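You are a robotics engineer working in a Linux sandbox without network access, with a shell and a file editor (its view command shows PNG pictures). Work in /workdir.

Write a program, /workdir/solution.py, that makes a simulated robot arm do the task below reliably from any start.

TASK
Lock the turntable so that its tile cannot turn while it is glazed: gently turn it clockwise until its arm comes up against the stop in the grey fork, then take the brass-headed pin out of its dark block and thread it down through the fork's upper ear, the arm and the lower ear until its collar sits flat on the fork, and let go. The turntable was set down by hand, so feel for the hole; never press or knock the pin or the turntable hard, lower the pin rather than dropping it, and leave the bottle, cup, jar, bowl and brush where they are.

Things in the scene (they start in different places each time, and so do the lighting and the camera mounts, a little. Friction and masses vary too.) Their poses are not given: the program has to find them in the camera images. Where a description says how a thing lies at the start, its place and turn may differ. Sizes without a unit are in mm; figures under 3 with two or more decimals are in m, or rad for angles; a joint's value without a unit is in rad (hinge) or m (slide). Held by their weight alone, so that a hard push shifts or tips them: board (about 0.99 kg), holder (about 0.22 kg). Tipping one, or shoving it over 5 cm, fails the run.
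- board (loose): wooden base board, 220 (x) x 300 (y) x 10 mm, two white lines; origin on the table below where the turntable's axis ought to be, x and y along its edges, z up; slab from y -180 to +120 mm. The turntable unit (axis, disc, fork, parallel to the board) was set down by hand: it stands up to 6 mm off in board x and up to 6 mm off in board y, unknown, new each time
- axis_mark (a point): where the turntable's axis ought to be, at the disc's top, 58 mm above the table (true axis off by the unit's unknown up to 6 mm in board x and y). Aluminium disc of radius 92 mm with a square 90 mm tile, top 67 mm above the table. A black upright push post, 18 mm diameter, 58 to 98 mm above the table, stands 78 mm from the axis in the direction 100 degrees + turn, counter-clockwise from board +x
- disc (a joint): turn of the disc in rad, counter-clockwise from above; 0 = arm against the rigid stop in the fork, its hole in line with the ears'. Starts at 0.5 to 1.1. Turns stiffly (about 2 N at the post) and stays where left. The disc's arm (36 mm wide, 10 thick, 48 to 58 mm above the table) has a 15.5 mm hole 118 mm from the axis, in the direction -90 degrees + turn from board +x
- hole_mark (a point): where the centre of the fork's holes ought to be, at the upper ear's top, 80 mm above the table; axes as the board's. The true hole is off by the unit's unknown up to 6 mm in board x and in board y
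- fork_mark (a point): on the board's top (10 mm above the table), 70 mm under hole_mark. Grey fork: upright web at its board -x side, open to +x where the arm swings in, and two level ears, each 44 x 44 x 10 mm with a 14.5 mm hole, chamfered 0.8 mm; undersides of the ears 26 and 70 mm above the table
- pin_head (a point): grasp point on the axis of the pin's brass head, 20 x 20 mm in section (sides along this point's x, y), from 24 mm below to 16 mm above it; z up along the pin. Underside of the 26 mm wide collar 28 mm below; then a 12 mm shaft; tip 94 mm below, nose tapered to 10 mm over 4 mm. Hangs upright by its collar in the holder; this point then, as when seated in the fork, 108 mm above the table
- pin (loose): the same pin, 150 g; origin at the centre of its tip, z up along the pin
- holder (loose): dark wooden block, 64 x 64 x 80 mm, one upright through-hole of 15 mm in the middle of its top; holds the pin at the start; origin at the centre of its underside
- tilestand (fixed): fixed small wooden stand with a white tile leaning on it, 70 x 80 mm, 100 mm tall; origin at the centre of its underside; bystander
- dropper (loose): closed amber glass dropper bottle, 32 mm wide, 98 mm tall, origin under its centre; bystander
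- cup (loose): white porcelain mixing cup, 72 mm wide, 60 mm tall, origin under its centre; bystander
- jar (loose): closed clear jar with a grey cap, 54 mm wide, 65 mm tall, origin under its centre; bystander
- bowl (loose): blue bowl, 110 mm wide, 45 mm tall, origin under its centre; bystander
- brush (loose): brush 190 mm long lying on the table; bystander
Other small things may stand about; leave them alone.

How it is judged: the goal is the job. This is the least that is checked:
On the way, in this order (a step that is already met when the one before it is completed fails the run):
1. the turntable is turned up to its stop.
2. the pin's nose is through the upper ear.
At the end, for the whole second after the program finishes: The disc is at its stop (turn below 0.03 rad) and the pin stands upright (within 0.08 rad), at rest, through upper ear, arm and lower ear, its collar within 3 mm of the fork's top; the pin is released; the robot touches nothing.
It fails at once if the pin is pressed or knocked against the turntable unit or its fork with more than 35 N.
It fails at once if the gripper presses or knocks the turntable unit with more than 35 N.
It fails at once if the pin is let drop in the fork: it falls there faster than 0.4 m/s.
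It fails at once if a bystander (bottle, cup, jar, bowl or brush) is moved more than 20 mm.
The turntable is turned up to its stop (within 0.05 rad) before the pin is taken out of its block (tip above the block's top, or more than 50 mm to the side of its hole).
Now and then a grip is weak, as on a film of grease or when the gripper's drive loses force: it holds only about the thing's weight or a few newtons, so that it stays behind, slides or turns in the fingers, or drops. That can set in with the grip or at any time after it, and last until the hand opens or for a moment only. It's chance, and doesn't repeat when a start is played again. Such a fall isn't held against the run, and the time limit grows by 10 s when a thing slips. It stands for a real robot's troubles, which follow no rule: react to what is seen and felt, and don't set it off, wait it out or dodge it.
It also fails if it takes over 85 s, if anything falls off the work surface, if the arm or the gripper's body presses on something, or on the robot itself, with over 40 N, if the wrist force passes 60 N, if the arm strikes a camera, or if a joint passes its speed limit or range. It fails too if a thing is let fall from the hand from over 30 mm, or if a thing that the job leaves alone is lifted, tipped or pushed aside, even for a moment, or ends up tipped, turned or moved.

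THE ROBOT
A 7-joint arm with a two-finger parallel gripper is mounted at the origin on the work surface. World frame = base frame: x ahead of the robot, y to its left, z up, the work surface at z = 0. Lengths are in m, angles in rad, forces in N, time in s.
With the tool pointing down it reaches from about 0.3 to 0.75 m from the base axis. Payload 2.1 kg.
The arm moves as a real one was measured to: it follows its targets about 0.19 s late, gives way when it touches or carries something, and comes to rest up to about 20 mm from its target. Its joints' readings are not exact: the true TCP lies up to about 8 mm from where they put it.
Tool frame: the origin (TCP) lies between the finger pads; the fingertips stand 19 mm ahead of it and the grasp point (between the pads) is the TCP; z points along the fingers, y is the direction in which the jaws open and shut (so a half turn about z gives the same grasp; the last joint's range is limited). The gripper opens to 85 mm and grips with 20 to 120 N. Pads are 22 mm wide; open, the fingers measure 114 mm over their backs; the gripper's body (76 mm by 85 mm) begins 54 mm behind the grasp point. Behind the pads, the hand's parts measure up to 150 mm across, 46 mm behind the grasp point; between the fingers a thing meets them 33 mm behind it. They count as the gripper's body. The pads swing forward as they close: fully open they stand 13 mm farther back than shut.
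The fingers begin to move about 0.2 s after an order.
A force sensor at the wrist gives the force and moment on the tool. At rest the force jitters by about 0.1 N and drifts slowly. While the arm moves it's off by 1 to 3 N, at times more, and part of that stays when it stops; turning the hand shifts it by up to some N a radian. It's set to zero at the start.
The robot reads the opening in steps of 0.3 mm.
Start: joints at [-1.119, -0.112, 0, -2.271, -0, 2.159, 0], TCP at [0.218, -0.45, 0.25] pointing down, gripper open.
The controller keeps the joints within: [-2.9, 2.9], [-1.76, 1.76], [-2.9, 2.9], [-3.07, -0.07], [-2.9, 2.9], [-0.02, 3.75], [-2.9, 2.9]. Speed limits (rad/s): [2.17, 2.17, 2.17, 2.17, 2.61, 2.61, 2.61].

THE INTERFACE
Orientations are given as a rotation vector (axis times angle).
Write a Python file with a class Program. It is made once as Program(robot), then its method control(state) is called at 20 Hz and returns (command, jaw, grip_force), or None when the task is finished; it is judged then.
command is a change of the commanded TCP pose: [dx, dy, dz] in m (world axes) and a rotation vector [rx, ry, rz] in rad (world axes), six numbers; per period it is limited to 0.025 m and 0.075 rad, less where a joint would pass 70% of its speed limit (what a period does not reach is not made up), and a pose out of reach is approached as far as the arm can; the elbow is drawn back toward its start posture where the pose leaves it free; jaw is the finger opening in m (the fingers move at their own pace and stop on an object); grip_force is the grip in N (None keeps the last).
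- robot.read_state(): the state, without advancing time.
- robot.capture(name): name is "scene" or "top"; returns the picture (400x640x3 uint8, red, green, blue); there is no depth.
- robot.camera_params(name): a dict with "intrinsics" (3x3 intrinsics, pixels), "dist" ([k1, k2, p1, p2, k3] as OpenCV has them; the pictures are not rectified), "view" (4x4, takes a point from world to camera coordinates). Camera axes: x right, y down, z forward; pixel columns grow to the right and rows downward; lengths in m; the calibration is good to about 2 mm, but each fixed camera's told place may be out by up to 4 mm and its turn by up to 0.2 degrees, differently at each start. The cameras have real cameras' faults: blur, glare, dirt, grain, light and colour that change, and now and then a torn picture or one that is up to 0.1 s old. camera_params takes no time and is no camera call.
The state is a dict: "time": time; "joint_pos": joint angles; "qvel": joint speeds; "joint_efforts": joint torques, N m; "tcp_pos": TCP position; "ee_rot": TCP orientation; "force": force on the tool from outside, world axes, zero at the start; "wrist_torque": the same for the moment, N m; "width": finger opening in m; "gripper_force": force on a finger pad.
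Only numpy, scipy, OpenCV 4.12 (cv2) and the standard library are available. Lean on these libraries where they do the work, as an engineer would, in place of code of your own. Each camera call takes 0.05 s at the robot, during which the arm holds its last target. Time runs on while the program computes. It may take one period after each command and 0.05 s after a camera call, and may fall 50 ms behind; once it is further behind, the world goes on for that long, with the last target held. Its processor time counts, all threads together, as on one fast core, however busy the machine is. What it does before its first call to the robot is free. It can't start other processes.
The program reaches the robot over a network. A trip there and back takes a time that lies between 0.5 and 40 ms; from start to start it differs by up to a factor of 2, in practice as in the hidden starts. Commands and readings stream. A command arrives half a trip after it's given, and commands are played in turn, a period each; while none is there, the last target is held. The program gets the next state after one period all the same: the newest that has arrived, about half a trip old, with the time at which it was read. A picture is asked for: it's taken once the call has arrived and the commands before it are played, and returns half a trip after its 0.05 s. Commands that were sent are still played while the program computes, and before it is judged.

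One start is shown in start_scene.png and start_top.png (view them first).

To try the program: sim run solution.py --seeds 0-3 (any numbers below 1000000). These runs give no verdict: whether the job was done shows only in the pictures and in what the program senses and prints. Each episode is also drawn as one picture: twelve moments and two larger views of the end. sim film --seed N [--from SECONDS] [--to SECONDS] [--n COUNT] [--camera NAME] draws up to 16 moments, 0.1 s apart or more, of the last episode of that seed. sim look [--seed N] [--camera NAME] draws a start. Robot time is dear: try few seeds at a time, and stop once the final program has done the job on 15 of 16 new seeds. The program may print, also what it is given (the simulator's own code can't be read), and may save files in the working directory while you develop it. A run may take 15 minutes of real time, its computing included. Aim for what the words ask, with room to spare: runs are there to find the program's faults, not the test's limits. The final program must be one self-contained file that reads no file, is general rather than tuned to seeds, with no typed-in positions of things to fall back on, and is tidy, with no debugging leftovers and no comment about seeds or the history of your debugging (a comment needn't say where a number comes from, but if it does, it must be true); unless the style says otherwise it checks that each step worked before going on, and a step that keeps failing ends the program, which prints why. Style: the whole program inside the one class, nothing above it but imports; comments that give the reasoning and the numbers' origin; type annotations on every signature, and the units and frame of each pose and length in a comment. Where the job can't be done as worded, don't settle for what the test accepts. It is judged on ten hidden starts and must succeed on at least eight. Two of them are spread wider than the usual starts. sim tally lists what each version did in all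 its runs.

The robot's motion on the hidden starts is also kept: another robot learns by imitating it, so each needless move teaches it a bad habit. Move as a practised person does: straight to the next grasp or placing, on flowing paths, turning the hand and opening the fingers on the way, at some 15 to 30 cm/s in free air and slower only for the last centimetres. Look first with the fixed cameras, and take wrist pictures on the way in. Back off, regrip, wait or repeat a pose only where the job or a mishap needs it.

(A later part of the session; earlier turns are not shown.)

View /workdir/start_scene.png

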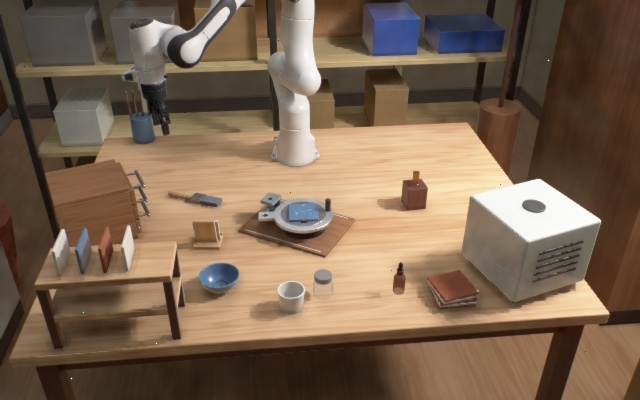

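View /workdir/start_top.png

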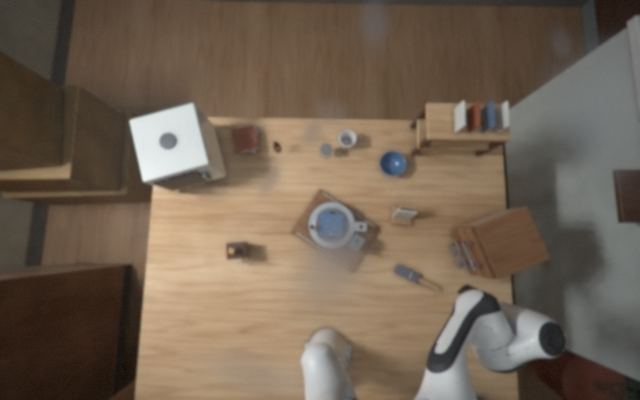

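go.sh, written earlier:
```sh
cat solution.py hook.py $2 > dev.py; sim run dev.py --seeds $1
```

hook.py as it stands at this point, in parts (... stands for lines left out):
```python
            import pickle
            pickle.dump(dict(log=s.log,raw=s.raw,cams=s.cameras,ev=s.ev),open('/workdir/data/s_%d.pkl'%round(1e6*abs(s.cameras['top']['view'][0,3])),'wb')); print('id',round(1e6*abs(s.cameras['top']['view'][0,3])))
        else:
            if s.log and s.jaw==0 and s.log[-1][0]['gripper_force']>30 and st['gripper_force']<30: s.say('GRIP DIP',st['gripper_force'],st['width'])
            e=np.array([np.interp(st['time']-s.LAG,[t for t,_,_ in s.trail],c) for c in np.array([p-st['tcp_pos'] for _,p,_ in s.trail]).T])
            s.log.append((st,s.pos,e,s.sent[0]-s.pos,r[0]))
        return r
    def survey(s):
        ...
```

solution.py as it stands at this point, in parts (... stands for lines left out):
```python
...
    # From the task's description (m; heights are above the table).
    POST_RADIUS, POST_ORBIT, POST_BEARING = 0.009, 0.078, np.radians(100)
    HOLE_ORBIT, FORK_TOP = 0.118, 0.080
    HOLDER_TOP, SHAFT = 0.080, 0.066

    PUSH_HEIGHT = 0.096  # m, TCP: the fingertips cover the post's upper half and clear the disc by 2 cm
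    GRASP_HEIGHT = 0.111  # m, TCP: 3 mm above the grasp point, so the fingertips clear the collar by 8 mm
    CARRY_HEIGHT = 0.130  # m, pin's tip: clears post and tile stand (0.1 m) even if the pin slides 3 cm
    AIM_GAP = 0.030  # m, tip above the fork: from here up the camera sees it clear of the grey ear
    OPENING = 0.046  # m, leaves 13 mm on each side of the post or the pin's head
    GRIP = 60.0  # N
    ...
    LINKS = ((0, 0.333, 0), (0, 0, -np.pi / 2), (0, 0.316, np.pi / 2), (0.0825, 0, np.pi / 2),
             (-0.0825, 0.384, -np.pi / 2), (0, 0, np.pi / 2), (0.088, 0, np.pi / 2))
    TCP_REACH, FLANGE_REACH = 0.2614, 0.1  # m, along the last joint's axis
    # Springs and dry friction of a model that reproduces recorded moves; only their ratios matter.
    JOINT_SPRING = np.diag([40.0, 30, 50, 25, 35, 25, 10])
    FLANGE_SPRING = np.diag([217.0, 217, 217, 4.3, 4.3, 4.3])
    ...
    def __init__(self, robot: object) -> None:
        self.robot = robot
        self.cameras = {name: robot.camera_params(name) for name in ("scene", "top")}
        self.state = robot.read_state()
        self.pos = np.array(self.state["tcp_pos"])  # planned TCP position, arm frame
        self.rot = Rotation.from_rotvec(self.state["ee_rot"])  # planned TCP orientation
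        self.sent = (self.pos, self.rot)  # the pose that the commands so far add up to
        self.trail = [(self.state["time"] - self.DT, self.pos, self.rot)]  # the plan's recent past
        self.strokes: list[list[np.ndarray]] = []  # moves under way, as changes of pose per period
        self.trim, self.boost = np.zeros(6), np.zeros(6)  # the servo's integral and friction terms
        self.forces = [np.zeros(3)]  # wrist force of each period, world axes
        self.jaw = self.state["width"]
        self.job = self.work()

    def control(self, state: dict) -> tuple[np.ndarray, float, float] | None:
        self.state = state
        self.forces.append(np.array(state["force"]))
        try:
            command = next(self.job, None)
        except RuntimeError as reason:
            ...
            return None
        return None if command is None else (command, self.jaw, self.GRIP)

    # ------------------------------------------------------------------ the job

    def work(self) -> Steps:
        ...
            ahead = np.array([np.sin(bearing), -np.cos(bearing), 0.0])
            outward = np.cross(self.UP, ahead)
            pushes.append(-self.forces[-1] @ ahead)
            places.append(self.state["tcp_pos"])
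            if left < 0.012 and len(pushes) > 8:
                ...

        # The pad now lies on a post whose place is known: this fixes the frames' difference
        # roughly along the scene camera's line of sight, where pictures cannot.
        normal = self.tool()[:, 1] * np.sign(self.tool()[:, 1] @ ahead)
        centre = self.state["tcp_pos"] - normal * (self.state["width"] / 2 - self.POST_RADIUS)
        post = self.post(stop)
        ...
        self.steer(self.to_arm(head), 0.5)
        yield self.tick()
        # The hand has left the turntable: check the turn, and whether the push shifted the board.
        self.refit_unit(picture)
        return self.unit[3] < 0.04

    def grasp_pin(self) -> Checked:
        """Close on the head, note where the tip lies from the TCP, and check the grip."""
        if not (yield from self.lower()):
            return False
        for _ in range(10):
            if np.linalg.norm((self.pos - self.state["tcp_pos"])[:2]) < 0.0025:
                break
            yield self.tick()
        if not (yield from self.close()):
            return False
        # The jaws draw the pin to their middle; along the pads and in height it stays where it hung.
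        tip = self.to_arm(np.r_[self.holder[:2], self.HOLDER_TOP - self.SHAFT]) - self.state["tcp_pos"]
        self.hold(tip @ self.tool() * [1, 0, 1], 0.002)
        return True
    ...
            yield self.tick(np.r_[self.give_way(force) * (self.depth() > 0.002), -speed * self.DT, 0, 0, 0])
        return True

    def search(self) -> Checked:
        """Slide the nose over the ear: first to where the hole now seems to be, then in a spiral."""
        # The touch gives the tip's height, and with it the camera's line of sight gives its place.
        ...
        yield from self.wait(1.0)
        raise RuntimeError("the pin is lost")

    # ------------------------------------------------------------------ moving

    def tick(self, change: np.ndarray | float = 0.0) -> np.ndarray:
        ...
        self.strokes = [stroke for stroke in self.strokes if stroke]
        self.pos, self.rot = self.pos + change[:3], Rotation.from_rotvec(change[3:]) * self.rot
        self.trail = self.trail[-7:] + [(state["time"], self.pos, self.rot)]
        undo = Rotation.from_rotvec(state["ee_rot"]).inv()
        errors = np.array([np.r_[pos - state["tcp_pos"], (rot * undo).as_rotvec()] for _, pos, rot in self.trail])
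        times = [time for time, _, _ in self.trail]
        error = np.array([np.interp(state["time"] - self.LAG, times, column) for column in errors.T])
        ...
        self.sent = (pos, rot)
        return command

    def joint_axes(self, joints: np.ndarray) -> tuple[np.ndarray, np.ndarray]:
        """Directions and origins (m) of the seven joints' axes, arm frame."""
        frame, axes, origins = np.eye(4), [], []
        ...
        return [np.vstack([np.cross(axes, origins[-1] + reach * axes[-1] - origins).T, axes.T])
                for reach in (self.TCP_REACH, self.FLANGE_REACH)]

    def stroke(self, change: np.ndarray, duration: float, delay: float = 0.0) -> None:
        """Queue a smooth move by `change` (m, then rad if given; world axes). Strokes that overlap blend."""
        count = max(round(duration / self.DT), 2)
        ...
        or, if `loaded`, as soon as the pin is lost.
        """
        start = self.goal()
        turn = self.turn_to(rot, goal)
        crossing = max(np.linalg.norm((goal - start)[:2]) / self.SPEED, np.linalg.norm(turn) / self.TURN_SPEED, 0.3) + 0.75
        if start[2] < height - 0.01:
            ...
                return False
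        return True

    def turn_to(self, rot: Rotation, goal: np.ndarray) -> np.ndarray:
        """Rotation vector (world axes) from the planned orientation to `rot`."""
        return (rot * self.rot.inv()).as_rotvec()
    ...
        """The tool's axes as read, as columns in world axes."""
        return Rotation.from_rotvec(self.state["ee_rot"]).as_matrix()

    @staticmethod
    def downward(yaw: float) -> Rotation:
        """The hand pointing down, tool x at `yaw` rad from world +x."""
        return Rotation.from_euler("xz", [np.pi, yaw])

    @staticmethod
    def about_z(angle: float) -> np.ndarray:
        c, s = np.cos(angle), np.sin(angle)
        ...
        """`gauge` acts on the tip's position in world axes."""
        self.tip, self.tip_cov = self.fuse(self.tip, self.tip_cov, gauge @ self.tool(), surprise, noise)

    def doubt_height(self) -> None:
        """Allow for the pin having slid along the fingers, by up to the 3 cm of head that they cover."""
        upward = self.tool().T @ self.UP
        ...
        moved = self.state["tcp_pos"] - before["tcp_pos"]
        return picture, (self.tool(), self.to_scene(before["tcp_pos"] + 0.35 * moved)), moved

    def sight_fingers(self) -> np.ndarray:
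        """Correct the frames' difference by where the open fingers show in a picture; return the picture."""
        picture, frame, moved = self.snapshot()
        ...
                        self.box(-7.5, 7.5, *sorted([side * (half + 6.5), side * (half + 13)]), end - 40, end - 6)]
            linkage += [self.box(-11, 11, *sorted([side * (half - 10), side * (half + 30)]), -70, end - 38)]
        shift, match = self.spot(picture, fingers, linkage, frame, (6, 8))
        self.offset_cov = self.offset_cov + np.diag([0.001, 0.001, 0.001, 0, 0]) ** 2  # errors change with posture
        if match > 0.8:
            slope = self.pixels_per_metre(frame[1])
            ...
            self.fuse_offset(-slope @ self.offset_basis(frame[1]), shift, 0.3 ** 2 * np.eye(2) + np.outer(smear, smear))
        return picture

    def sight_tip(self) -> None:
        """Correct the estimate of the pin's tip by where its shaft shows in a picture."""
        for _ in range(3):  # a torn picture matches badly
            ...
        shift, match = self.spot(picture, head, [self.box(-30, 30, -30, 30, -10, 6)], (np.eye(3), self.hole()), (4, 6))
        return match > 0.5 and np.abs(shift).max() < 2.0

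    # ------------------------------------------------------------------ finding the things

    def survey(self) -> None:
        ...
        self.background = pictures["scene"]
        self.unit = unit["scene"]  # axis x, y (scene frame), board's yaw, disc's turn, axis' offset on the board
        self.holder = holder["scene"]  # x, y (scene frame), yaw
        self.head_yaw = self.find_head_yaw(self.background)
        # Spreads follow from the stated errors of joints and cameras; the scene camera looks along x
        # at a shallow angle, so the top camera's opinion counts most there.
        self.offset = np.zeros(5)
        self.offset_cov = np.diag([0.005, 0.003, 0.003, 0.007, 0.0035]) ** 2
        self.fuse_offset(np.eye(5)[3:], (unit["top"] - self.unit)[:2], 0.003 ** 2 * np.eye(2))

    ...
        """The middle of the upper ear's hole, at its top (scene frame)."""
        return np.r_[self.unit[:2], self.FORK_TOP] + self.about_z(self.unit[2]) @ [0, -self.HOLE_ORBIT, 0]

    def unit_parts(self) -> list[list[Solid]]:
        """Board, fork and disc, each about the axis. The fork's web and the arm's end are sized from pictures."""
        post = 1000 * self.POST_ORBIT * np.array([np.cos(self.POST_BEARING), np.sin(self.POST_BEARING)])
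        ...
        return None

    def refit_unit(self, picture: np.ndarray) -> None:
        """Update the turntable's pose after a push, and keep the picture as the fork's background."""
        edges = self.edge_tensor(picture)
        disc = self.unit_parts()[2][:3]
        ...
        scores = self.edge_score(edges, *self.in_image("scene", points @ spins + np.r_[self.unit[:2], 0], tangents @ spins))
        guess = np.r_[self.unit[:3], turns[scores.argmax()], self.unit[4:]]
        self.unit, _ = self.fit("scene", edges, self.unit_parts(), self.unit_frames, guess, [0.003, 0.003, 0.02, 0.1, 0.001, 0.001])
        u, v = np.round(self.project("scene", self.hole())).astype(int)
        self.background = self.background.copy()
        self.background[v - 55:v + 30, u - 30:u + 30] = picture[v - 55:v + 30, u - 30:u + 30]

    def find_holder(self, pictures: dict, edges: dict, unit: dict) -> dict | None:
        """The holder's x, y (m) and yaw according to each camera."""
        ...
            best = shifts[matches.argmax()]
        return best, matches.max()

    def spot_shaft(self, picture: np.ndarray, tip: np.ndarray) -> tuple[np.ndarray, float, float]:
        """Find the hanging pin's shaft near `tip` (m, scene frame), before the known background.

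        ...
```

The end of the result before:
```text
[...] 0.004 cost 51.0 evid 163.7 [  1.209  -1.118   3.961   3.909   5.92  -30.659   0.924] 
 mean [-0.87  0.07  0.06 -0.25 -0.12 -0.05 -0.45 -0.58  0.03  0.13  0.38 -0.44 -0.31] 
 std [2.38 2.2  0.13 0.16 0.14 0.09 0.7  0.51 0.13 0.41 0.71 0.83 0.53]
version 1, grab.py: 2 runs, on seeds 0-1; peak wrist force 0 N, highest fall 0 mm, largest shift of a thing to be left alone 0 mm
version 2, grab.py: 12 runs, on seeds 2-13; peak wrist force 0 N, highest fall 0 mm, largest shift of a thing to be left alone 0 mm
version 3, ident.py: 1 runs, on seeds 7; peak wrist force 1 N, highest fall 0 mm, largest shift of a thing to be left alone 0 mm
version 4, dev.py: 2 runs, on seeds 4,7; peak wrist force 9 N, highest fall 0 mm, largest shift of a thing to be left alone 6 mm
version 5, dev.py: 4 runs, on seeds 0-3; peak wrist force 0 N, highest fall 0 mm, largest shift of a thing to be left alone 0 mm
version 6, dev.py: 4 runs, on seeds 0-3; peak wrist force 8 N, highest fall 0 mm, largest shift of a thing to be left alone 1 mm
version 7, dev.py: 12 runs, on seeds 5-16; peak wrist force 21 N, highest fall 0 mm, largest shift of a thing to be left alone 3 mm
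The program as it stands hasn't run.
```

```bash
cd /workdir; mkdir -p data/old; mv data/s_*.pkl data/cal.pkl data/old/; python3 - <<'E'
s=open('solution.py').read()
def cut(a,b,new):
    global s
    i=s.index(a);j=s.index(b,i);s=s[:i]+new+s[j:]
def rep(a,b):
    global s
    assert s.count(a)==1,(a,s.count(a));s=s.replace(a,b)
rep('''    # Springs and dry''','''    # True minus read joint angles (rad), fitted to pictures of the hand and to touches in practice runs.
    JOINT_ZERO = np.array([0.0, -0.001, 0.0043, 0.0035, 0.007, -0.030, 0.001])
    # Springs and dry''')
rep('''        self.state = robot.read_state()
        self.pos = np.array(self.state["tcp_pos"])  # planned TCP position, arm frame
        self.rot = Rotation.from_rotvec(self.state["ee_rot"])  # planned TCP orientation
        self.sent = (self.pos, self.rot)  # the pose that the commands so far add up to
''','''        self.read(robot.read_state())
        self.pos, self.rot = self.tcp, Rotation.from_matrix(self.tool)  # the planned TCP pose, arm frame
        self.home = self.pos  # out of both cameras' way
        self.sent = (self.pos, self.rot)  # the pose that the commands so far add up to
''')
rep('''        self.state = state
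        self.forces.append(np.array(state["force"]))
''','''        self.read(state)
        self.forces.append(np.array(state["force"]))
        self.slipped |= state["gripper_force"] < 0.75 * self.GRIP
''')
rep('''        self.jaw = self.state["width"]
''','''        self.jaw = self.state["width"]
        self.slipped = False  # whether the grip has been weak since the pin was last sighted
''')
cut("    # ------------------------------------------------------------------ the job","    # ------------------------------------------------------------------ moving",'''    def read(self, state: dict) -> None:
        """Take in a state, and work out the TCP's position (m) and the tool's axes (columns) in the arm frame."""
        self.state = state
        wrist = self.joint_frames(state["joint_pos"])[-1]
        self.tool, self.tcp = wrist[:3, :3], wrist[:3, 3] + self.TCP_REACH * wrist[:3, 2]

    # ------------------------------------------------------------------ the job

    def work(self) -> Steps:
        self.survey()
        for _ in range(self.TRIES):
            if (yield from self.turn_disc()) and (yield from self.reach_pin()):
                break
        else:
            raise RuntimeError("the disc does not come up to its stop")
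        gripped = yield from self.grasp_pin()
        for tries_left in reversed(range(self.TRIES)):
            if gripped and (yield from self.thread_pin()):
                yield from self.let_go()
            else:
                yield from self.draw_back()
            picture = self.look("scene")
            if self.rise_in_fork(picture) == 0:
                print("The turntable is locked.")
                return
            if tries_left:
                gripped = yield from self.fetch_again(picture)
        raise RuntimeError("the pin keeps getting away from the fingers")

    def turn_disc(self) -> Checked:
        """Straddle the post and push it round with one pad until the stop is felt.

        The post is not gripped: that would force the arm's path errors on the loose board.
        """
        stop = self.unit[2] + self.POST_BEARING  # the post's bearing from the axis, from world +x
        bearing = stop + self.unit[3]
        self.jaw = self.OPENING
        # Tool x is radial, so the pads face along the post's circle.
        rot = self.downward(self.easy_yaw(bearing - self.unit[3] / 2, self.unit) + self.unit[3] / 2)
        yield from self.travel(self.to_arm(self.post(bearing)), rot, 0.165, rise=0.7, sink=1.3, overlap=0.55)
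        self.sight_fingers()
        self.steer(self.to_arm(self.post(bearing)), 0.5)
        if not (yield from self.lower()):
            return False

        speed, drags, places = 0.0, [], []
        while True:
            # Where the post must be if the trailing pad is pushing it, and how much arc (m) that leaves.
            ahead = np.array([np.sin(bearing), -np.cos(bearing), 0.0])
            normal = self.tool[:, 1] * np.sign(self.tool[:, 1] @ ahead)
            centre = self.to_scene(self.tcp - normal * (self.state["width"] / 2 - self.POST_RADIUS))
            angle = self.wrap(self.bearing(centre[:2] - self.unit[:2]) - stop, 2 * np.pi)
            left = angle * self.POST_ORBIT
            places.append(self.tcp)
            if angle < self.unit[3] - 0.03:
                drags.append(-self.forces[-1] @ ahead)
            if left < 0.008 and len(drags) > 6:
                # Measured against the recent drag, since turning the hand shifts the sensor's zero.
                extra = np.mean(drags[-2:]) - np.median(drags[-20:-3])
                stalled = (places[-1] - places[-4]) @ ahead < 0.0008
                if extra > 3.5 or (extra > 1.5 and stalled):
                    # The pad lies on a post whose place is known. This fixes the frames' difference
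                    # roughly along the scene camera's line of sight, where its pictures cannot.
                    self.fuse_offset(normal[None] @ self.offset_basis(centre), [normal @ (centre - self.post(stop))],
                                     [[0.0012 ** 2]])
                    break
            if left < -0.012 or (bearing - stop) * self.POST_ORBIT < -0.045:
                break  # no stop felt, as when the board slides first: the next picture tells
            speed = min(speed + 0.012, 0.075, max(0.015, 2.2 * (left - 0.006)))
            turn = -speed * self.DT / self.POST_ORBIT
            # Yield to any radial pull of the post on the pad.
            outward = np.cross(self.UP, ahead)
            give = 0.003 * self.DT * self.beyond(self.forces[-1] @ outward, 0.7, 4.0) * outward
            yield self.tick(np.r_[self.post(bearing + turn) - self.post(bearing) + give, 0, 0, turn if bearing > stop else 0])
            bearing += turn

        # Take the load off the pad, so that it rises without rubbing.
        self.trim[:2] = 0
        self.steer(self.tcp - 0.005 * ahead, 0.25)
        yield from self.wait(0.15)
        return True

    def reach_pin(self) -> Checked:
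        """Bring the open fingers above the pin's head; false if the disc is seen off its stop."""
        picture = yield from self.reach_head(self.holder_collar())
        # The hand has left the turntable: check the turn, and whether the push shifted the board.
        self.refit_unit(picture)
        if self.unit[3] > 0.04:
            yield from self.brake()
        return self.unit[3] <= 0.04

    def reach_head(self, collar: np.ndarray) -> Generator[np.ndarray, None, np.ndarray]:
        """Set the fingers on their way down to an upright pin's head; returns the picture taken meanwhile.

        `collar` is the middle of the collar's underside (m, scene frame).
        """
        self.collar = collar
        head = collar + self.GRASP_RISE * self.UP
        # Jaws along the scene camera's view are best: a pin that turns between them then turns in plain sight.
        across = self.bearing(self.eye("scene") - head) + np.pi / 2
        yaw = across + self.wrap(self.head_yaw - across, np.pi / 2)
        if self.crowding(head, yaw) > self.crowding(head, yaw + np.pi / 2) + 0.1:
            yaw += np.pi / 2
        self.jaw = self.OPENING
        yield from self.travel(self.to_arm(head), self.downward(self.easy_yaw(yaw, head)), head[2] + 0.067,
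                               rise=0.45, sink=1.4, overlap=0.45)
        picture = self.sight_fingers()
        self.steer(self.to_arm(head), 0.5)
        yield self.tick()
        return picture

    def grasp_pin(self) -> Checked:
        """Come down round the upright pin's head, close on it, and note how the pin lies in the hand."""
        if not (yield from self.lower()):
            return False
        for _ in range(10):
            if np.linalg.norm((self.pos - self.tcp)[:2]) < 0.0025:
                break
            yield self.tick()
        if not (yield from self.close()):
            return False
        self.hold(self.collar - self.SHAFT * self.UP, self.UP, [0.0012, 0.0012, 0.0008])
        return True

    def close(self) -> Checked:
        """Shut the fingers until they rest; true if they press on something of the head's size."""
        self.jaw = 0.0
        widths = []
        for _ in range(20):
            yield self.tick()
            widths.append(self.state["width"])
            if self.state["gripper_force"] > 0.75 * self.GRIP and np.ptp(widths[-3:]) < 0.0004:
                return self.holding() and widths[-1] < 0.029
        return False  # on nothing, or with a weak grip: better to open and try again than to carry it so

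    def holding(self) -> bool:
        """Without the 20 mm head between them the fingers shut."""
        return self.state["width"] > 0.015

    def hold(self, tip: np.ndarray, axis: np.ndarray, doubt: list[float]) -> None:
        """Note the gripped pin's tip (m) and its axis toward the head, both given in the scene frame.

        They are kept in the tool frame, along whose axes the tip is good to about `doubt` (m).
        """
        # The jaws draw the pin into their middle plane; within that it stays as it was.
        self.tip = (tip - self.to_scene(self.tcp)) @ self.tool * [1, 0, 1]
        self.axis = axis @ self.tool * [1, 0, 1]
        self.axis /= np.linalg.norm(self.axis)
        self.tip_cov = np.diag(doubt) ** 2
        self.slipped = False

    def thread_pin(self) -> Checked:
        """Carry the pin to the fork and feel it home; false if it is lost on the way."""
        # Turn the pin upright, and the jaws to within 0.5 rad of the camera's view, if they are not so already.
        rot = self.upright(self.rot)
        askew = self.wrap(self.bearing(rot.apply([0, 1, 0])) - self.bearing(self.eye("scene") - self.hole()), np.pi)
        rot = Rotation.from_rotvec(-self.beyond(askew, 0.5, np.pi) * self.UP) * rot
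        yield from self.travel(self.over_hole(self.AIM_GAP, rot), rot, self.over_hole(self.CARRY_GAP, rot)[2],
                               rise=0.9, sink=0.8, overlap=0.8, loaded=True)
        misses = []  # TCP x, y (m, arm frame) at which the nose came down on the ear
        for _ in range(self.TRIES):
            if not (yield from self.aim()):
                return False
            for _ in range(5):
                if (yield from self.probe(misses)):
                    if (yield from self.slide_home()):
                        return True
                    misses = []
                    break
                if self.slipped or not self.holding():
                    break
            if not self.holding():
                return False
            # Out again for a new look, as the pin may have shifted in the fingers.
            self.slipped = True
            self.steer(np.r_[self.tcp[:2], self.over_hole(self.AIM_GAP, self.rot)[2]], 0.8 + 8 * max(self.depth(), 0))
            yield from self.wait()
        raise RuntimeError("the pin does not go through the fork")

    def upright(self, rot: Rotation) -> Rotation:
        """The hand's orientation nearest to `rot` that holds the pin upright."""
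        return Rotation.align_vectors(self.UP, rot.apply(self.axis))[0] * rot

    def over_hole(self, gap: float, rot: Rotation) -> np.ndarray:
        """TCP position (m, arm frame) that puts the pin's tip `gap` m above the hole, with the hand at `rot`."""
        return self.to_arm(self.hole()) + gap * self.UP - rot.apply(self.tip)

    def depth(self) -> float:
        """How far the pin's tip is below the fork's top, in m."""
        return self.over_hole(0.0, self.rot)[2] - self.tcp[2]

    def aim(self) -> Checked:
        """Sight the pin as it comes to hang above the fork, and right it if it leans; false if it is gone."""
        for _ in range(3):
            yield from self.wait(0.25)  # the arm trails the plan
            if not self.holding():
                return False
            if not self.sight_tip():
                break
            rot = self.upright(self.rot)
            self.stroke(np.r_[self.over_hole(self.AIM_GAP, rot) - self.goal(), (rot * self.rot.inv()).as_rotvec()], 0.7)
            yield from self.wait()
        self.zero = np.mean(self.forces[-4:], axis=0)  # the sensor's reading with the pin hanging free
        return True

    def likeliest_hole(self, misses: list[np.ndarray]) -> np.ndarray:
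        """TCP x, y (m, arm frame) with the best chance of entering, given the estimate and the `misses`."""
        expected = self.over_hole(0.0, self.rot)[:2]
        if not misses:
            return expected
        steps = np.arange(-24, 25) * 0.0005
        offsets = np.stack(np.meshgrid(steps, steps), axis=-1)
        cov = (self.tool @ self.tip_cov @ self.tool.T)[:2, :2] + np.diag([0.002, 0.0013]) ** 2  # the hole's own doubt
        chance = np.exp(-0.5 * (offsets @ np.linalg.inv(cov) * offsets).sum(axis=-1))
        for miss in misses:
            chance *= 1 - 0.97 * special.expit((self.PLAY - np.linalg.norm(expected + offsets - miss, axis=-1)) / 0.0003)
        return expected + offsets.reshape(-1, 2)[ndimage.gaussian_filter(chance, 2.5).argmax()]

    def probe(self, misses: list[np.ndarray]) -> Checked:
        """Lower the nose where the hole most likely is; true once it is in, else add the place to `misses`.

        After a miss the pin is lifted across, not slid: dragging its tip would turn it in a weak grip.
        """
        goal = self.likeliest_hole(misses)
        if self.depth() > -0.003:
            self.steer(np.r_[self.goal()[:2], self.tcp[2] + 0.004], 0.3)
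            yield from self.wait(0.3)
            self.steer(np.r_[goal, self.goal()[2]], 0.3)
            yield from self.wait(0.4)
        else:
            self.steer(np.r_[goal, self.goal()[2]], 0.45)
        speed, free, pressed = 0.0, [], 0
        while self.holding() and self.depth() < 0.010:
            force = self.forces[-1] - self.zero
            if force[2] > (3.0 if self.depth() < -0.008 else 1.6):
                pressed += 1  # a few periods let the chamfer guide the nose in
                if pressed > 4:
                    self.note_touch()
                    misses.append(self.tcp[:2] + (self.tool - self.rot.as_matrix())[:2] @ self.tip)
                    return False
                self.steer(np.r_[self.goal()[:2], max(self.goal()[2], self.tcp[2] - 0.003)], 0.1)
                yield self.tick(np.r_[2 * self.give_way(force), 0, 0, 0, 0])
                continue
            if self.depth() < -0.005:
                free.append(self.forces[-1])
                self.zero = np.mean(free[-10:], axis=0) if len(free) > 4 else self.zero
            gap = self.pos[2] - self.over_hole(0.0, self.rot)[2]
            speed = min(speed + 0.012, 0.055, max(0.02, 3.0 * gap))
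            yield self.tick(np.r_[self.give_way(force) * (self.depth() > 0.002), -speed * self.DT, 0, 0, 0])
        return self.holding()

    def note_touch(self) -> None:
        """The nose rests on the ear, which gives the tip's height."""
        if abs(self.depth()) > 0.003:  # more than the arm's errors explain
            self.doubt_grip()
        self.fuse_tip(self.UP[None], [self.depth()], [[0.0005 ** 2]])

    def slide_home(self) -> Checked:
        """Lower the pin, yielding sideways, until its collar bears on the fork."""
        speed, blocked = 0.02, 0
        while self.holding() and blocked < 40 and self.depth() < self.SHAFT + 0.015:
            force = self.forces[-1] - self.zero
            # The last edge that could stop the nose is the lower ear's, 44 mm down; after it comes the collar.
            if self.depth() > 0.056 and min(push[2] for push in self.forces[-2:]) - self.zero[2] > 2.5:
                return True
            left = self.pos[2] - self.over_hole(-self.SHAFT, self.rot)[2]
            speed = min(speed + 0.008, 0.06, max(0.018, 3.5 * left))
            shift = self.give_way(force)
            if force[2] > 3.0:
                # On a lower hole's rim the pin leans. Circling the head about the upper ear swings the nose about.
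                blocked += 1
                shift = shift + 0.0006 * np.array([np.cos(blocked / 5), np.sin(blocked / 5)]) * (blocked > 5)
                speed = 0.015
            # Sink freely, but settle on a push of 5 N.
            spare = 5.0 - force[2]
            sink = min(spare / 3, 1) * speed if spare > 0 else max(0.003 * spare, -0.02)
            yield self.tick(np.r_[shift, -sink * self.DT, 0, 0, 0])
        return False

    def give_way(self, force: np.ndarray) -> np.ndarray:
        """This period's sideways shift (m, world x and y) that eases a sideways force (N) on the pin."""
        return 0.003 * self.DT * self.beyond(force[:2], 0.6, 4.0)

    def let_go(self) -> Steps:
        """Open the fingers and draw them back until they are clear of the head."""
        self.steer(self.tcp, 0.2)
        self.jaw = self.OPENING
        for _ in range(20):
            yield self.tick()
            if self.state["width"] > 0.026:
                break
        self.stroke(-0.07 * self.rot.apply(self.UP), 0.9)
        yield from self.wait(1.0)

    # ------------------------------------------------------------------ when the pin gets away

    def draw_back(self) -> Steps:
        """Open the empty hand and lift it clear of wherever the pin has come to rest."""
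        self.jaw = self.OPENING
        yield from self.brake()
        self.steer(np.r_[self.pos[:2], max(self.pos[2], 0.215)], 1.0)
        yield from self.wait(1.1)

    def fetch_again(self, picture: np.ndarray) -> Checked:
        """Grip the pin anew, whether it hangs in its holder, stands in the fork or lies somewhere."""
        self.refit_unit(picture)
        rise = self.rise_in_fork(picture)
        poses, _ = self.fit_holder({"scene": self.edge_tensor(picture)}, {"scene": self.holder[:2]})
        self.holder = poses["scene"]
        if rise is not None:
            self.head_yaw = self.bearing(self.rot.apply([0, 1, 0]))
            yield from self.reach_head(self.hole() + rise * self.UP)
        elif self.brass(picture, self.holder_collar() + 0.026 * self.UP) > 0.5 * self.brass_in_holder:
            self.head_yaw = self.find_head_yaw(picture)
            yield from self.reach_head(self.holder_collar())
        else:
            return (yield from self.pick_up_fallen())
        return (yield from self.grasp_pin())

    def pick_up_fallen(self) -> Checked:
        yield from self.travel(self.home, self.downward(self.bearing(self.home)), self.home[2], rise=0.3, sink=0.1, overlap=0.1)
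        yield from self.wait(0.3)
        pictures = {name: self.look(name) for name in self.cameras}
        raise RuntimeError("the pin is lost")

''')
cut("    def joint_axes(","    def stroke(",'''    def joint_frames(self, joints: np.ndarray) -> np.ndarray:
        """The seven joints' 4x4 frames (m, arm frame) for the angles as read; each turns about its z."""
        frames = [np.eye(4)]
        for (a, d, alpha), angle in zip(self.LINKS, joints + self.JOINT_ZERO):
            c, s, ca, sa = np.cos(angle), np.sin(angle), np.cos(alpha), np.sin(alpha)
            frames.append(frames[-1] @ [[c, -s, 0, a], [s * ca, c * ca, -sa, -d * sa], [s * sa, c * sa, ca, d * ca], [0, 0, 0, 1]])
        return np.array(frames[1:])

    def jacobians(self, joints: np.ndarray) -> list[np.ndarray]:
        """6x7 Jacobians (world axes) at the TCP and at the flange."""
        frames = self.joint_frames(joints)
        axes, origins = frames[:, :3, 2], frames[:, :3, 3]
        return [np.vstack([np.cross(axes, origins[-1] + reach * axes[-1] - origins).T, axes.T])
                for reach in (self.TCP_REACH, self.FLANGE_REACH)]

''')
cut("    def turn_to(","    @staticmethod\n    def downward",'''    def brake(self) -> Steps:
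        """Fade out the moves under way."""
        self.strokes = [[change * share for change, share in zip(stroke, np.linspace(1, 0, 7))] for stroke in self.strokes]
        yield from self.wait()

    def easy_yaw(self, yaw: float, place: np.ndarray) -> float:
        """`yaw` or its half turn (rad), whichever twists the last joint less at `place` (m, world frame).

        The twist is counted from 0.6 rad, about halfway to where the turntable's post needs it.
        """
        middle = self.bearing(place) - 0.6
        return middle + self.wrap(yaw - middle, np.pi)

''')
rep("turn = self.turn_to(rot, goal)","turn = (rot * self.rot.inv()).as_rotvec()")
rep('''        undo = Rotation.from_rotvec(state["ee_rot"]).inv()''','''        undo = Rotation.from_matrix(self.tool.T)''')
rep('pos - state["tcp_pos"]','pos - self.tcp')
cut("    def doubt_height(","    def sight_fingers(",'''    def doubt_grip(self) -> None:
        """Allow for the pin having slid along the fingers, and turned between them."""
        swing = np.cross(self.axis, [0, 1, 0])
        self.tip_cov = self.tip_cov + 0.015 ** 2 * np.outer(self.axis, self.axis) + 0.004 ** 2 * np.outer(swing, swing)

    def snapshot(self) -> tuple[np.ndarray, Frame, np.ndarray]:
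        """A scene picture, the tool's frame (scene frame) in it, and how far the TCP moved (m) during the call."""
        self.read(self.robot.read_state())
        before = self.tcp
        picture = self.robot.capture("scene").astype(np.float32)
        self.read(self.robot.read_state())
        moved = self.tcp - before
        return picture, (self.tool, self.to_scene(before + 0.45 * moved)), moved

''')
cut("    def sight_tip(","    # ------------------------------------------------------------------ finding",'''    def sight_tip(self) -> bool:
        """Correct the pin's place in the hand by where its shaft shows in a picture.

        Returns true if the pin is so far off that the hand should move and look again.
        """
        for _ in range(3):  # a torn picture matches badly
            picture, (axes, tcp), moved = self.snapshot()
            tip = tcp + axes @ self.tip
            shift, lean, match = self.spot_shaft(picture, tip)
            if match > 0.45:
                break
        else:
            return False  # touch will have to do
        # In a firm grip the tip shows within 1 pixel sideways and 1.5 in height, and leans under 0.04 rad.
        if self.slipped or abs(shift[0]) > 1.2 or abs(shift[1]) > 2.0:
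            self.doubt_grip()
        self.slipped = False
        slope = self.pixels_per_metre(tip)
        smear = 0.6 * slope @ moved
        self.fuse_tip(slope, shift, np.diag([0.25, 0.6]) ** 2 + np.outer(smear, smear))
        # The pads let the pin turn only about the tool's y axis.
        swing = np.cross([0, 1, 0], self.axis)
        rightward = slope[0] * [1, 1, 0] / np.linalg.norm(slope[0, :2]) @ axes
        turn = (lean - rightward @ self.axis) / (rightward @ swing)
        if abs(turn) > 0.045:
            self.axis = self.axis * np.cos(turn) + swing * np.sin(turn)
        return abs(turn) > 0.045 or shift[1] > 4.0

    def brass(self, picture: np.ndarray, point: np.ndarray) -> float:
        """How much yellower (log of red over blue) the scene picture is at `point` (m, scene frame) than beside it."""
        offsets = np.stack(np.meshgrid([-9, -8, -1, 0, 1, 8, 9], [-1, 0, 1]), axis=-1)
        colour = np.log(self.sample(picture, self.project("scene", point) + offsets) + 8)
        yellow = colour[..., 0] - colour[..., 2]
        return np.median(yellow[:, 2:5]) - np.median(yellow[:, [0, 1, 5, 6]])

    def rise_in_fork(self, picture: np.ndarray) -> float | None:
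        """Height (m) of the pin's collar above the fork: 0 if seated, None if the pin is not there.

        The nose can come to rest on the lower ear, the arm or the upper ear, each 22 mm higher.
        """
        for rise in (0.0, 0.022, 0.044, 0.066):
            point = self.hole() + (rise + 0.011) * self.UP  # low on the head, so that the next rise misses it
            if self.brass(picture, point) - self.brass(self.background, point) > 0.18:
                return rise
        return None

''')
s=s.replace('self.state["tcp_pos"]','self.tcp').replace("self.tool()","self.tool")
rep('''    GRASP_HEIGHT = 0.111  # m, TCP: 3 mm above the grasp point, so the fingertips clear the collar by 8 mm
    CARRY_HEIGHT = 0.130  # m, pin's tip: clears post and tile stand (0.1 m) even if the pin slides 3 cm
''','''    GRASP_RISE = 0.030  # m, TCP above the collar's underside; the fingertips clear the collar by 7 mm
    CARRY_GAP = 0.050  # m, tip above the fork: clears post and tile stand (0.1 m) even if the pin slides 3 cm
''')
rep("    HOLDER_TOP, SHAFT = 0.080, 0.066\n","    HOLDER_TOP, SHAFT = 0.080, 0.066\n    PLAY = 0.00225  # the 10 mm nose in the 14.5 mm hole\n")
rep('''        self.head_yaw = self.find_head_yaw(self.background)
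''','''        self.head_yaw = self.find_head_yaw(self.background)
        self.brass_in_holder = self.brass(self.background, self.holder_collar() + 0.026 * self.UP)
        self.top_view = pictures["top"]
''')
rep("np.diag([0.005, 0.003, 0.003, 0.007, 0.0035])","np.diag([0.002, 0.002, 0.0015, 0.007, 0.0035])")
rep("        # Spreads follow from the stated errors of joints and cameras; the scene camera looks along x\n        # at a shallow angle, so the top camera's opinion counts most there.",
    "        # The camera's spreads follow from its stated errors. It looks along x at a shallow angle,\n        # so the top camera's opinion counts most there.")
rep("np.diag([0.001, 0.001, 0.001, 0, 0])","np.diag([0.0006, 0.0006, 0.0006, 0, 0])")
rep('''    def unit_parts(''','''    def holder_collar(self) -> np.ndarray:
        """The middle of the collar's underside while the pin hangs in the holder (m, scene frame)."""
        return np.r_[self.holder[:2], self.HOLDER_TOP]

    def crowding(self, tcp: np.ndarray, yaw: float) -> float:
        """How unlike bare table the top view is where the knuckles would be, for a hand at `tcp` (m, scene frame)."""
        along, out = np.meshgrid(np.linspace(-0.02, 0.02, 5), np.linspace(0.06, 0.09, 5))
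        knuckle = np.stack([along, out, np.zeros_like(out)], axis=-1) @ self.about_z(yaw).T
        places = self.to_arm(tcp) + 0.046 * self.UP + np.array([knuckle, -knuckle])
        table, there = (np.diff(np.log(image + 8), axis=-1) for image in
                        (self.plan_view("top", self.top_view, 0.0)[::4, ::4], self.sample(self.top_view, self.project("top", places))))
        return np.linalg.norm(there - np.median(table, axis=(0, 1)), axis=-1).mean(axis=(1, 2)).max()

    def unit_parts(''')
rep('''        u, v = np.round(self.project("scene", self.hole())).astype(int)
        self.background = self.background.copy()
        self.background[v - 55:v + 30, u - 30:u + 30] = picture[v - 55:v + 30, u - 30:u + 30]
''','')
rep('''"""Update the turntable's pose after a push, and keep the picture as the fork's background."""''','''"""Update the turntable's pose, which a push or a falling pin may have changed."""''')
rep('''        self.refit_unit(picture)
        if self.unit[3] > 0.04:
            yield from self.brake()
        return self.unit[3] <= 0.04
''','''        self.refit_unit(picture)
        if self.unit[3] > 0.04:
            yield from self.brake()
            return False
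        # From now on the background is the locked position, from the fork to the far side of the disc.
        (left, top), (right, low) = np.round(self.project("scene", np.array([self.hole(), self.post(self.unit[2] + np.pi / 2)])))
        region = np.s_[int(min(top, low)) - 25:int(max(top, low)) + 45, int(min(left, right)) - 22:int(max(left, right)) + 12]
        self.background[region] = picture[region]
        return True
''')
open('solution.py','w').write(s)
h=open('hook.py').read()
i=h.index("    def search(");j=h.index("    def spot_shaft")
h=h[:i]+'''    def note_touch(s):
        s.say('TOUCH depth %.1f'%(s.depth()*1e3),'at',(s.tcp-s.over_hole(0,s.rot))*1e3,'F',s.forces[-1]-s.zero); super().note_touch()
    def slide_home(s):
        n=len(s.forces); r=yield from super().slide_home(); s.say('home',r,(s.tcp-s.over_hole(-.066,s.rot))*1e3,'Fmax',np.abs(np.array(s.forces[n-1:])-s.zero).max(0)); return r
    def crowding(s,*a):
        r=super().crowding(*a); print('   crowd %.2f'%r,end=''); return r
    def rise_in_fork(s,p):
        r=super().rise_in_fork(p); s.say('rise',r,[round(float(s.brass(p,q)-s.brass(s.background,q)),2) for q in s.hole()+np.outer([.011,.033,.055,.077],s.UP)],'holder %.2f of %.2f'%(s.brass(p,s.holder_collar()+.026*s.UP),s.brass_in_holder)); return r
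'''+h[j:]
h=h.replace("p-st['tcp_pos']","p-s.tcp").replace("s.log.append((st,","s.log.append((dict(st,tcp_pos=s.tcp),").replace(">30 and st['gripper_force']<30",">45 and st['gripper_force']<45")
open('hook.py','w').write(h)
E
sed -i 's/sim run dev.py --seeds $1/sim run dev.py --seeds $1 | grep -v "printed\\|drawn" | sed "s#peaks (.*): ##"/' go.sh; bash go.sh 0,5,6,8,12,14
```

```text
seed 0: ran (29.49 s, 0.48 s of it while the program computed)
  {'wrist_N': 6.65, 'joint_speed': 0.69}
    0.00 unit [ 530.  121. -379.  857.] holder [401. 386. 253.] -1.49 off [ 0.   0.   0.  14.8 -1.6]
    3.94   spot [ 1.4 -0.8] 0.96
    3.94   off [-0.6 -1.7 -0.4 14.9 -3.8] surprise [ 1.4 -0.8]
    6.39   off [-0.8 -1.6 -0.5 14.4 -3.7] surprise [-0.8]
       crowd 0.05   crowd 0.0410.16   spot [-1.2 -1. ] 0.94
    10.16   off [-0.  -0.4 -2.5 15.  -3. ] surprise [-1.2 -1. ]
    10.21   refit [-1.   0.1  5.4] turn -0.018
    13.56 rise None [-0.02, 0.0, -0.04, -0.01] holder 0.58 of 0.53
    13.56   refit [ 0.1  0.  -1. ] turn -0.018
    13.56 rise None [-0.02, -0.0, -0.04, -0.01] holder 0.58 of 0.53
       crowd 0.05   crowd 0.0514.95   spot [-0.4 -0.2] 0.94
    14.95   off [ 0.2 -0.  -2.7 15.1 -2.8] surprise [-0.4 -0.2]
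    18.35 rise None [-0.01, -0.01, -0.01, -0.01] holder 0.54 of 0.53
    18.35   refit [-0.   0.  -0.4] turn -0.020
    18.35 rise None [-0.01, -0.01, -0.01, -0.01] holder 0.54 of 0.53
       crowd 0.05   crowd 0.0519.73   spot [ 0.  -0.2] 0.93
    19.73   off [ 0.3  0.  -2.8 15.1 -2.8] surprise [ 0.  -0.2]
    23.13 rise None [-0.01, -0.01, -0.02, -0.01] holder 0.43 of 0.53
    23.13   refit [-0.1 -0.1 -3.3] turn -0.015
    23.13 rise None [-0.01, -0.01, -0.02, -0.01] holder 0.43 of 0.53
       crowd 0.05   crowd 0.0524.52   spot [ 0.  -0.2] 0.91
    24.52   off [ 0.3  0.1 -3.  15.1 -2.8] surprise [ 0.  -0.2]
    27.92 rise None [-0.02, -0.02, -0.04, -0.01] holder 0.43 of 0.53
    Giving up: the pin keeps getting away from the fingers.
    id 33076
seed 5: ran (19.14 s, 0.17 s of it while the program computed)
  {'wrist_N': 6.81, 'joint_speed': 0.44}
    0.00 unit [498. -41. -26. 754.] holder [ 535. -415.   12.] -0.62 off [0.  0.  0.  0.4 2.5]
    3.21   spot [-0.2 -1. ] 0.97
    3.21   off [ 0.4  0.1 -0.5  1.2  2.6] surprise [-0.2 -1. ]
    5.76   off [ 0.7  0.1 -0.4  1.7  2.6] surprise [0.9]
       crowd 0.03   crowd 0.058.88   spot [-1.4  0.4] 0.96
    8.88   off [-1.9 -0.2 -0.6  3.2  4.1] surprise [-1.4  0.4]
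    8.93   refit [-0.6 -0.1  1.3] turn -0.002
    10.22 hold [ 0.4 -0.  94.8] w 19.8 gf 61
    13.14   shaft [ 0.3 -0.4] lean -0.015 q 0.98
    13.14   tip [-0.1  0.5 94.7] moved [-0.2  0.7  0.1]
    16.34 home True [ 0.6 -0.1 -1.2] Fmax [1.2 1.3 4.7]
    17.64 rise 0.0 [0.93, 0.52, 0.01, -0.02] holder -0.01 of 0.71
    The turntable is locked.
    id 40367
seed 6: ran (23.87 s, 0.17 s of it while the program computed)
  {'wrist_N': 5.98, 'joint_speed': 0.41}
    0.00 unit [ 554.  -92. -141.  906.] holder [ 452.  264. 1334.] -0.25 off [ 0.   0.   0.  -5.2  0.4]
    3.16   spot [-0.6 -0.8] 0.97
    3.16   off [ 0.3  0.7 -0.3 -4.6  1.2] surprise [-0.6 -0.8]
    5.81   off [ 0.6  0.7 -0.2 -4.1  1.2] surprise [0.9]
       crowd 0.05   crowd 0.039.62   spot [-0.4 -0.2] 0.91
    9.62   off [ 1.1  0.6 -0.4 -4.3  1.5] surprise [-0.4 -0.2]
    9.68   refit [-0.  -0.4 -0.9] turn -0.002
    11.47 hold [ 2.   0.  95.9] w 19.2 gf 59
    12.68 GRIP DIP 43.86220872402191 0.0195
    15.24   shaft [-0.5  3.2] lean 0.000 q 0.96
    15.24   tip [ -0.5   0.1 106.8] moved [ -0.5  -2.3 -11. ]
    16.59 TOUCH depth 4.6 at [ 1.5  2.1 -4.6] F [-0.4  0.3  5. ]
    16.59   tip [ -0.5   0.1 102.3] moved [0.  0.  4.6]
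    17.94 TOUCH depth -0.0 at [ 0.2 -0.2  0. ] F [-0.6  0.5  4.1]
    17.94   tip [ -0.5   0.1 102.3] moved [ 0.  0. -0.]
    21.04 home True [-1.4 -2.4  0.3] Fmax [1.9 1.4 3.7]
    22.34 rise 0.0 [0.88, 0.53, 0.0, -0.01] holder 0.00 of 0.53
    The turntable is locked.
    id 21623
seed 8: ran (21.67 s, 0.16 s of it while the program computed)
  {'wrist_N': 7.73, 'joint_speed': 0.44}
    0.00 unit [527.  97. 380. 791.] holder [ 555.  450. 1068.] -0.37 off [  0.    0.    0.  -12.1   0.8]
    3.54   spot [-0.2 -0.4] 0.95
    3.54   off [  0.3   0.1  -0.2 -11.7   1. ] surprise [-0.2 -0.4]
    5.89   off [ -0.9   0.6  -0.5 -13.8   1. ] surprise [-3.5]
       crowd 0.01   crowd 0.169.21   spot [-0.8  0. ] 0.89
    9.21   off [  0.5   0.3  -0.3 -14.6   1.8] surprise [-0.8  0. ]
    9.26   refit [-1.9 -0.8 13.9] turn 0.012
    11.01 hold [ 7.   0.  95.9] w 19.5 gf 58
    13.61 GRIP DIP 18.412771224975586 0.01976
    14.72   shaft [-0.5 -0.2] lean 0.028 q 0.88
    14.72   tip [ 5.6  0.  95.4] moved [-0.5 -1.3  0.6]
    15.73   shaft [0.1 0.4] lean -0.040 q 0.89
    15.73   tip [ 5.8  0.  96.1] moved [ 0.1  0.2 -0.7]
    18.88 home True [2.9 1.9 0.2] Fmax [1.8 1.6 6.3]
    20.18 rise 0.0 [0.96, 0.7, 0.03, -0.05] holder -0.01 of 0.80
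    The turntable is locked.
    id 9560
seed 12: ran (23.96 s, 0.23 s of it while the program computed)
  {'wrist_N': 7.83, 'joint_speed': 0.41}
    0.00 unit [551. 105. 117. 910.] holder [458. 397. -28.] -0.32 off [  0.    0.    0.  -11.4   1.8]
    3.73   spot [0.4 0.2] 0.94
    3.73   off [ -0.3  -0.4   0.1 -11.7   1.2] surprise [0.4 0.2]
    6.28   off [ -0.9  -0.1  -0.1 -12.9   1.3] surprise [-2.1]
       crowd 0.07   crowd 0.059.79   spot [-0.8  0.6] 0.91
    9.79   off [  0.5  -0.2   0.9 -14.    1.9] surprise [-0.8  0.6]
    9.84   refit [-2.   0.4  2. ] turn -0.021
    11.64 hold [ 4.3 -0.  95. ] w 19.2 gf 60
    15.21   shaft [0.5 0.4] lean 0.013 q 0.88
    15.21   tip [ 5.2  0.  95.1] moved [ 0.3  0.8 -0.2]
    16.66 TOUCH depth 1.0 at [ 0.5  1.3 -1. ] F [-0.8 -0.3  5.1]
    16.66   tip [ 5.2  0.2 94.4] moved [0.1 0.  0.7]
    18.06 TOUCH depth 0.2 at [-0.6  0.6 -0.2] F [-0.9  0.3  4.3]
    18.06   tip [ 5.2  0.2 94.4] moved [ 0.  -0.   0.1]
    21.16 home True [ 2.4 -1.2  0. ] Fmax [1.4 1.3 3.6]
    22.46 rise 0.0 [0.69, 0.45, 0.02, -0.05] holder -0.01 of 0.39
    The turntable is locked.
    id 28514
seed 14: ran (21.42 s, 0.24 s of it while the program computed)
  {'wrist_N': 6.35, 'joint_speed': 0.54}
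    0.00 unit [608.  72. 729. 955.] holder [391. 271. 473.] -1.43 off [ 0.   0.   0.  -2.8  0.8]
    3.63   spot [ 0.4 -0.6] 0.95
    3.63   off [ 0.1 -0.6 -0.2 -2.5  0.1] surprise [ 0.4 -0.6]
    6.48   off [ 0.7 -0.7 -0.2 -1.6  0.2] surprise [1.4]
       crowd 0.01   crowd 0.028.71   spot [0.8 0. ] 0.98
    8.71   off [-0.8 -0.5 -0.1 -0.7 -0.5] surprise [0.8 0. ]
    8.76   refit [-0.1 -0.7 -1.4] turn 0.002
    10.56 hold [-5.1 -0.  95.9] w 19.2 gf 59
    14.08   shaft [0.5 0.6] lean -0.012 q 0.95
    14.08   tip [-5.8 -0.6 96.2] moved [ 0.5  0.9 -0.3]
    15.38 TOUCH depth -0.5 at [0.3 1.4 0.5] F [-0.3  0.3  3.4]
    15.38   tip [-5.9 -0.5 96.5] moved [-0.1 -0.  -0.3]
    18.58 home True [ 0.7 -0.8  0.6] Fmax [0.9 1.5 4.8]
    19.88 rise 0.0 [0.91, 0.96, 0.16, -0.11] holder -0.01 of 0.47
    The turntable is locked.
    id 20585
6 run
```

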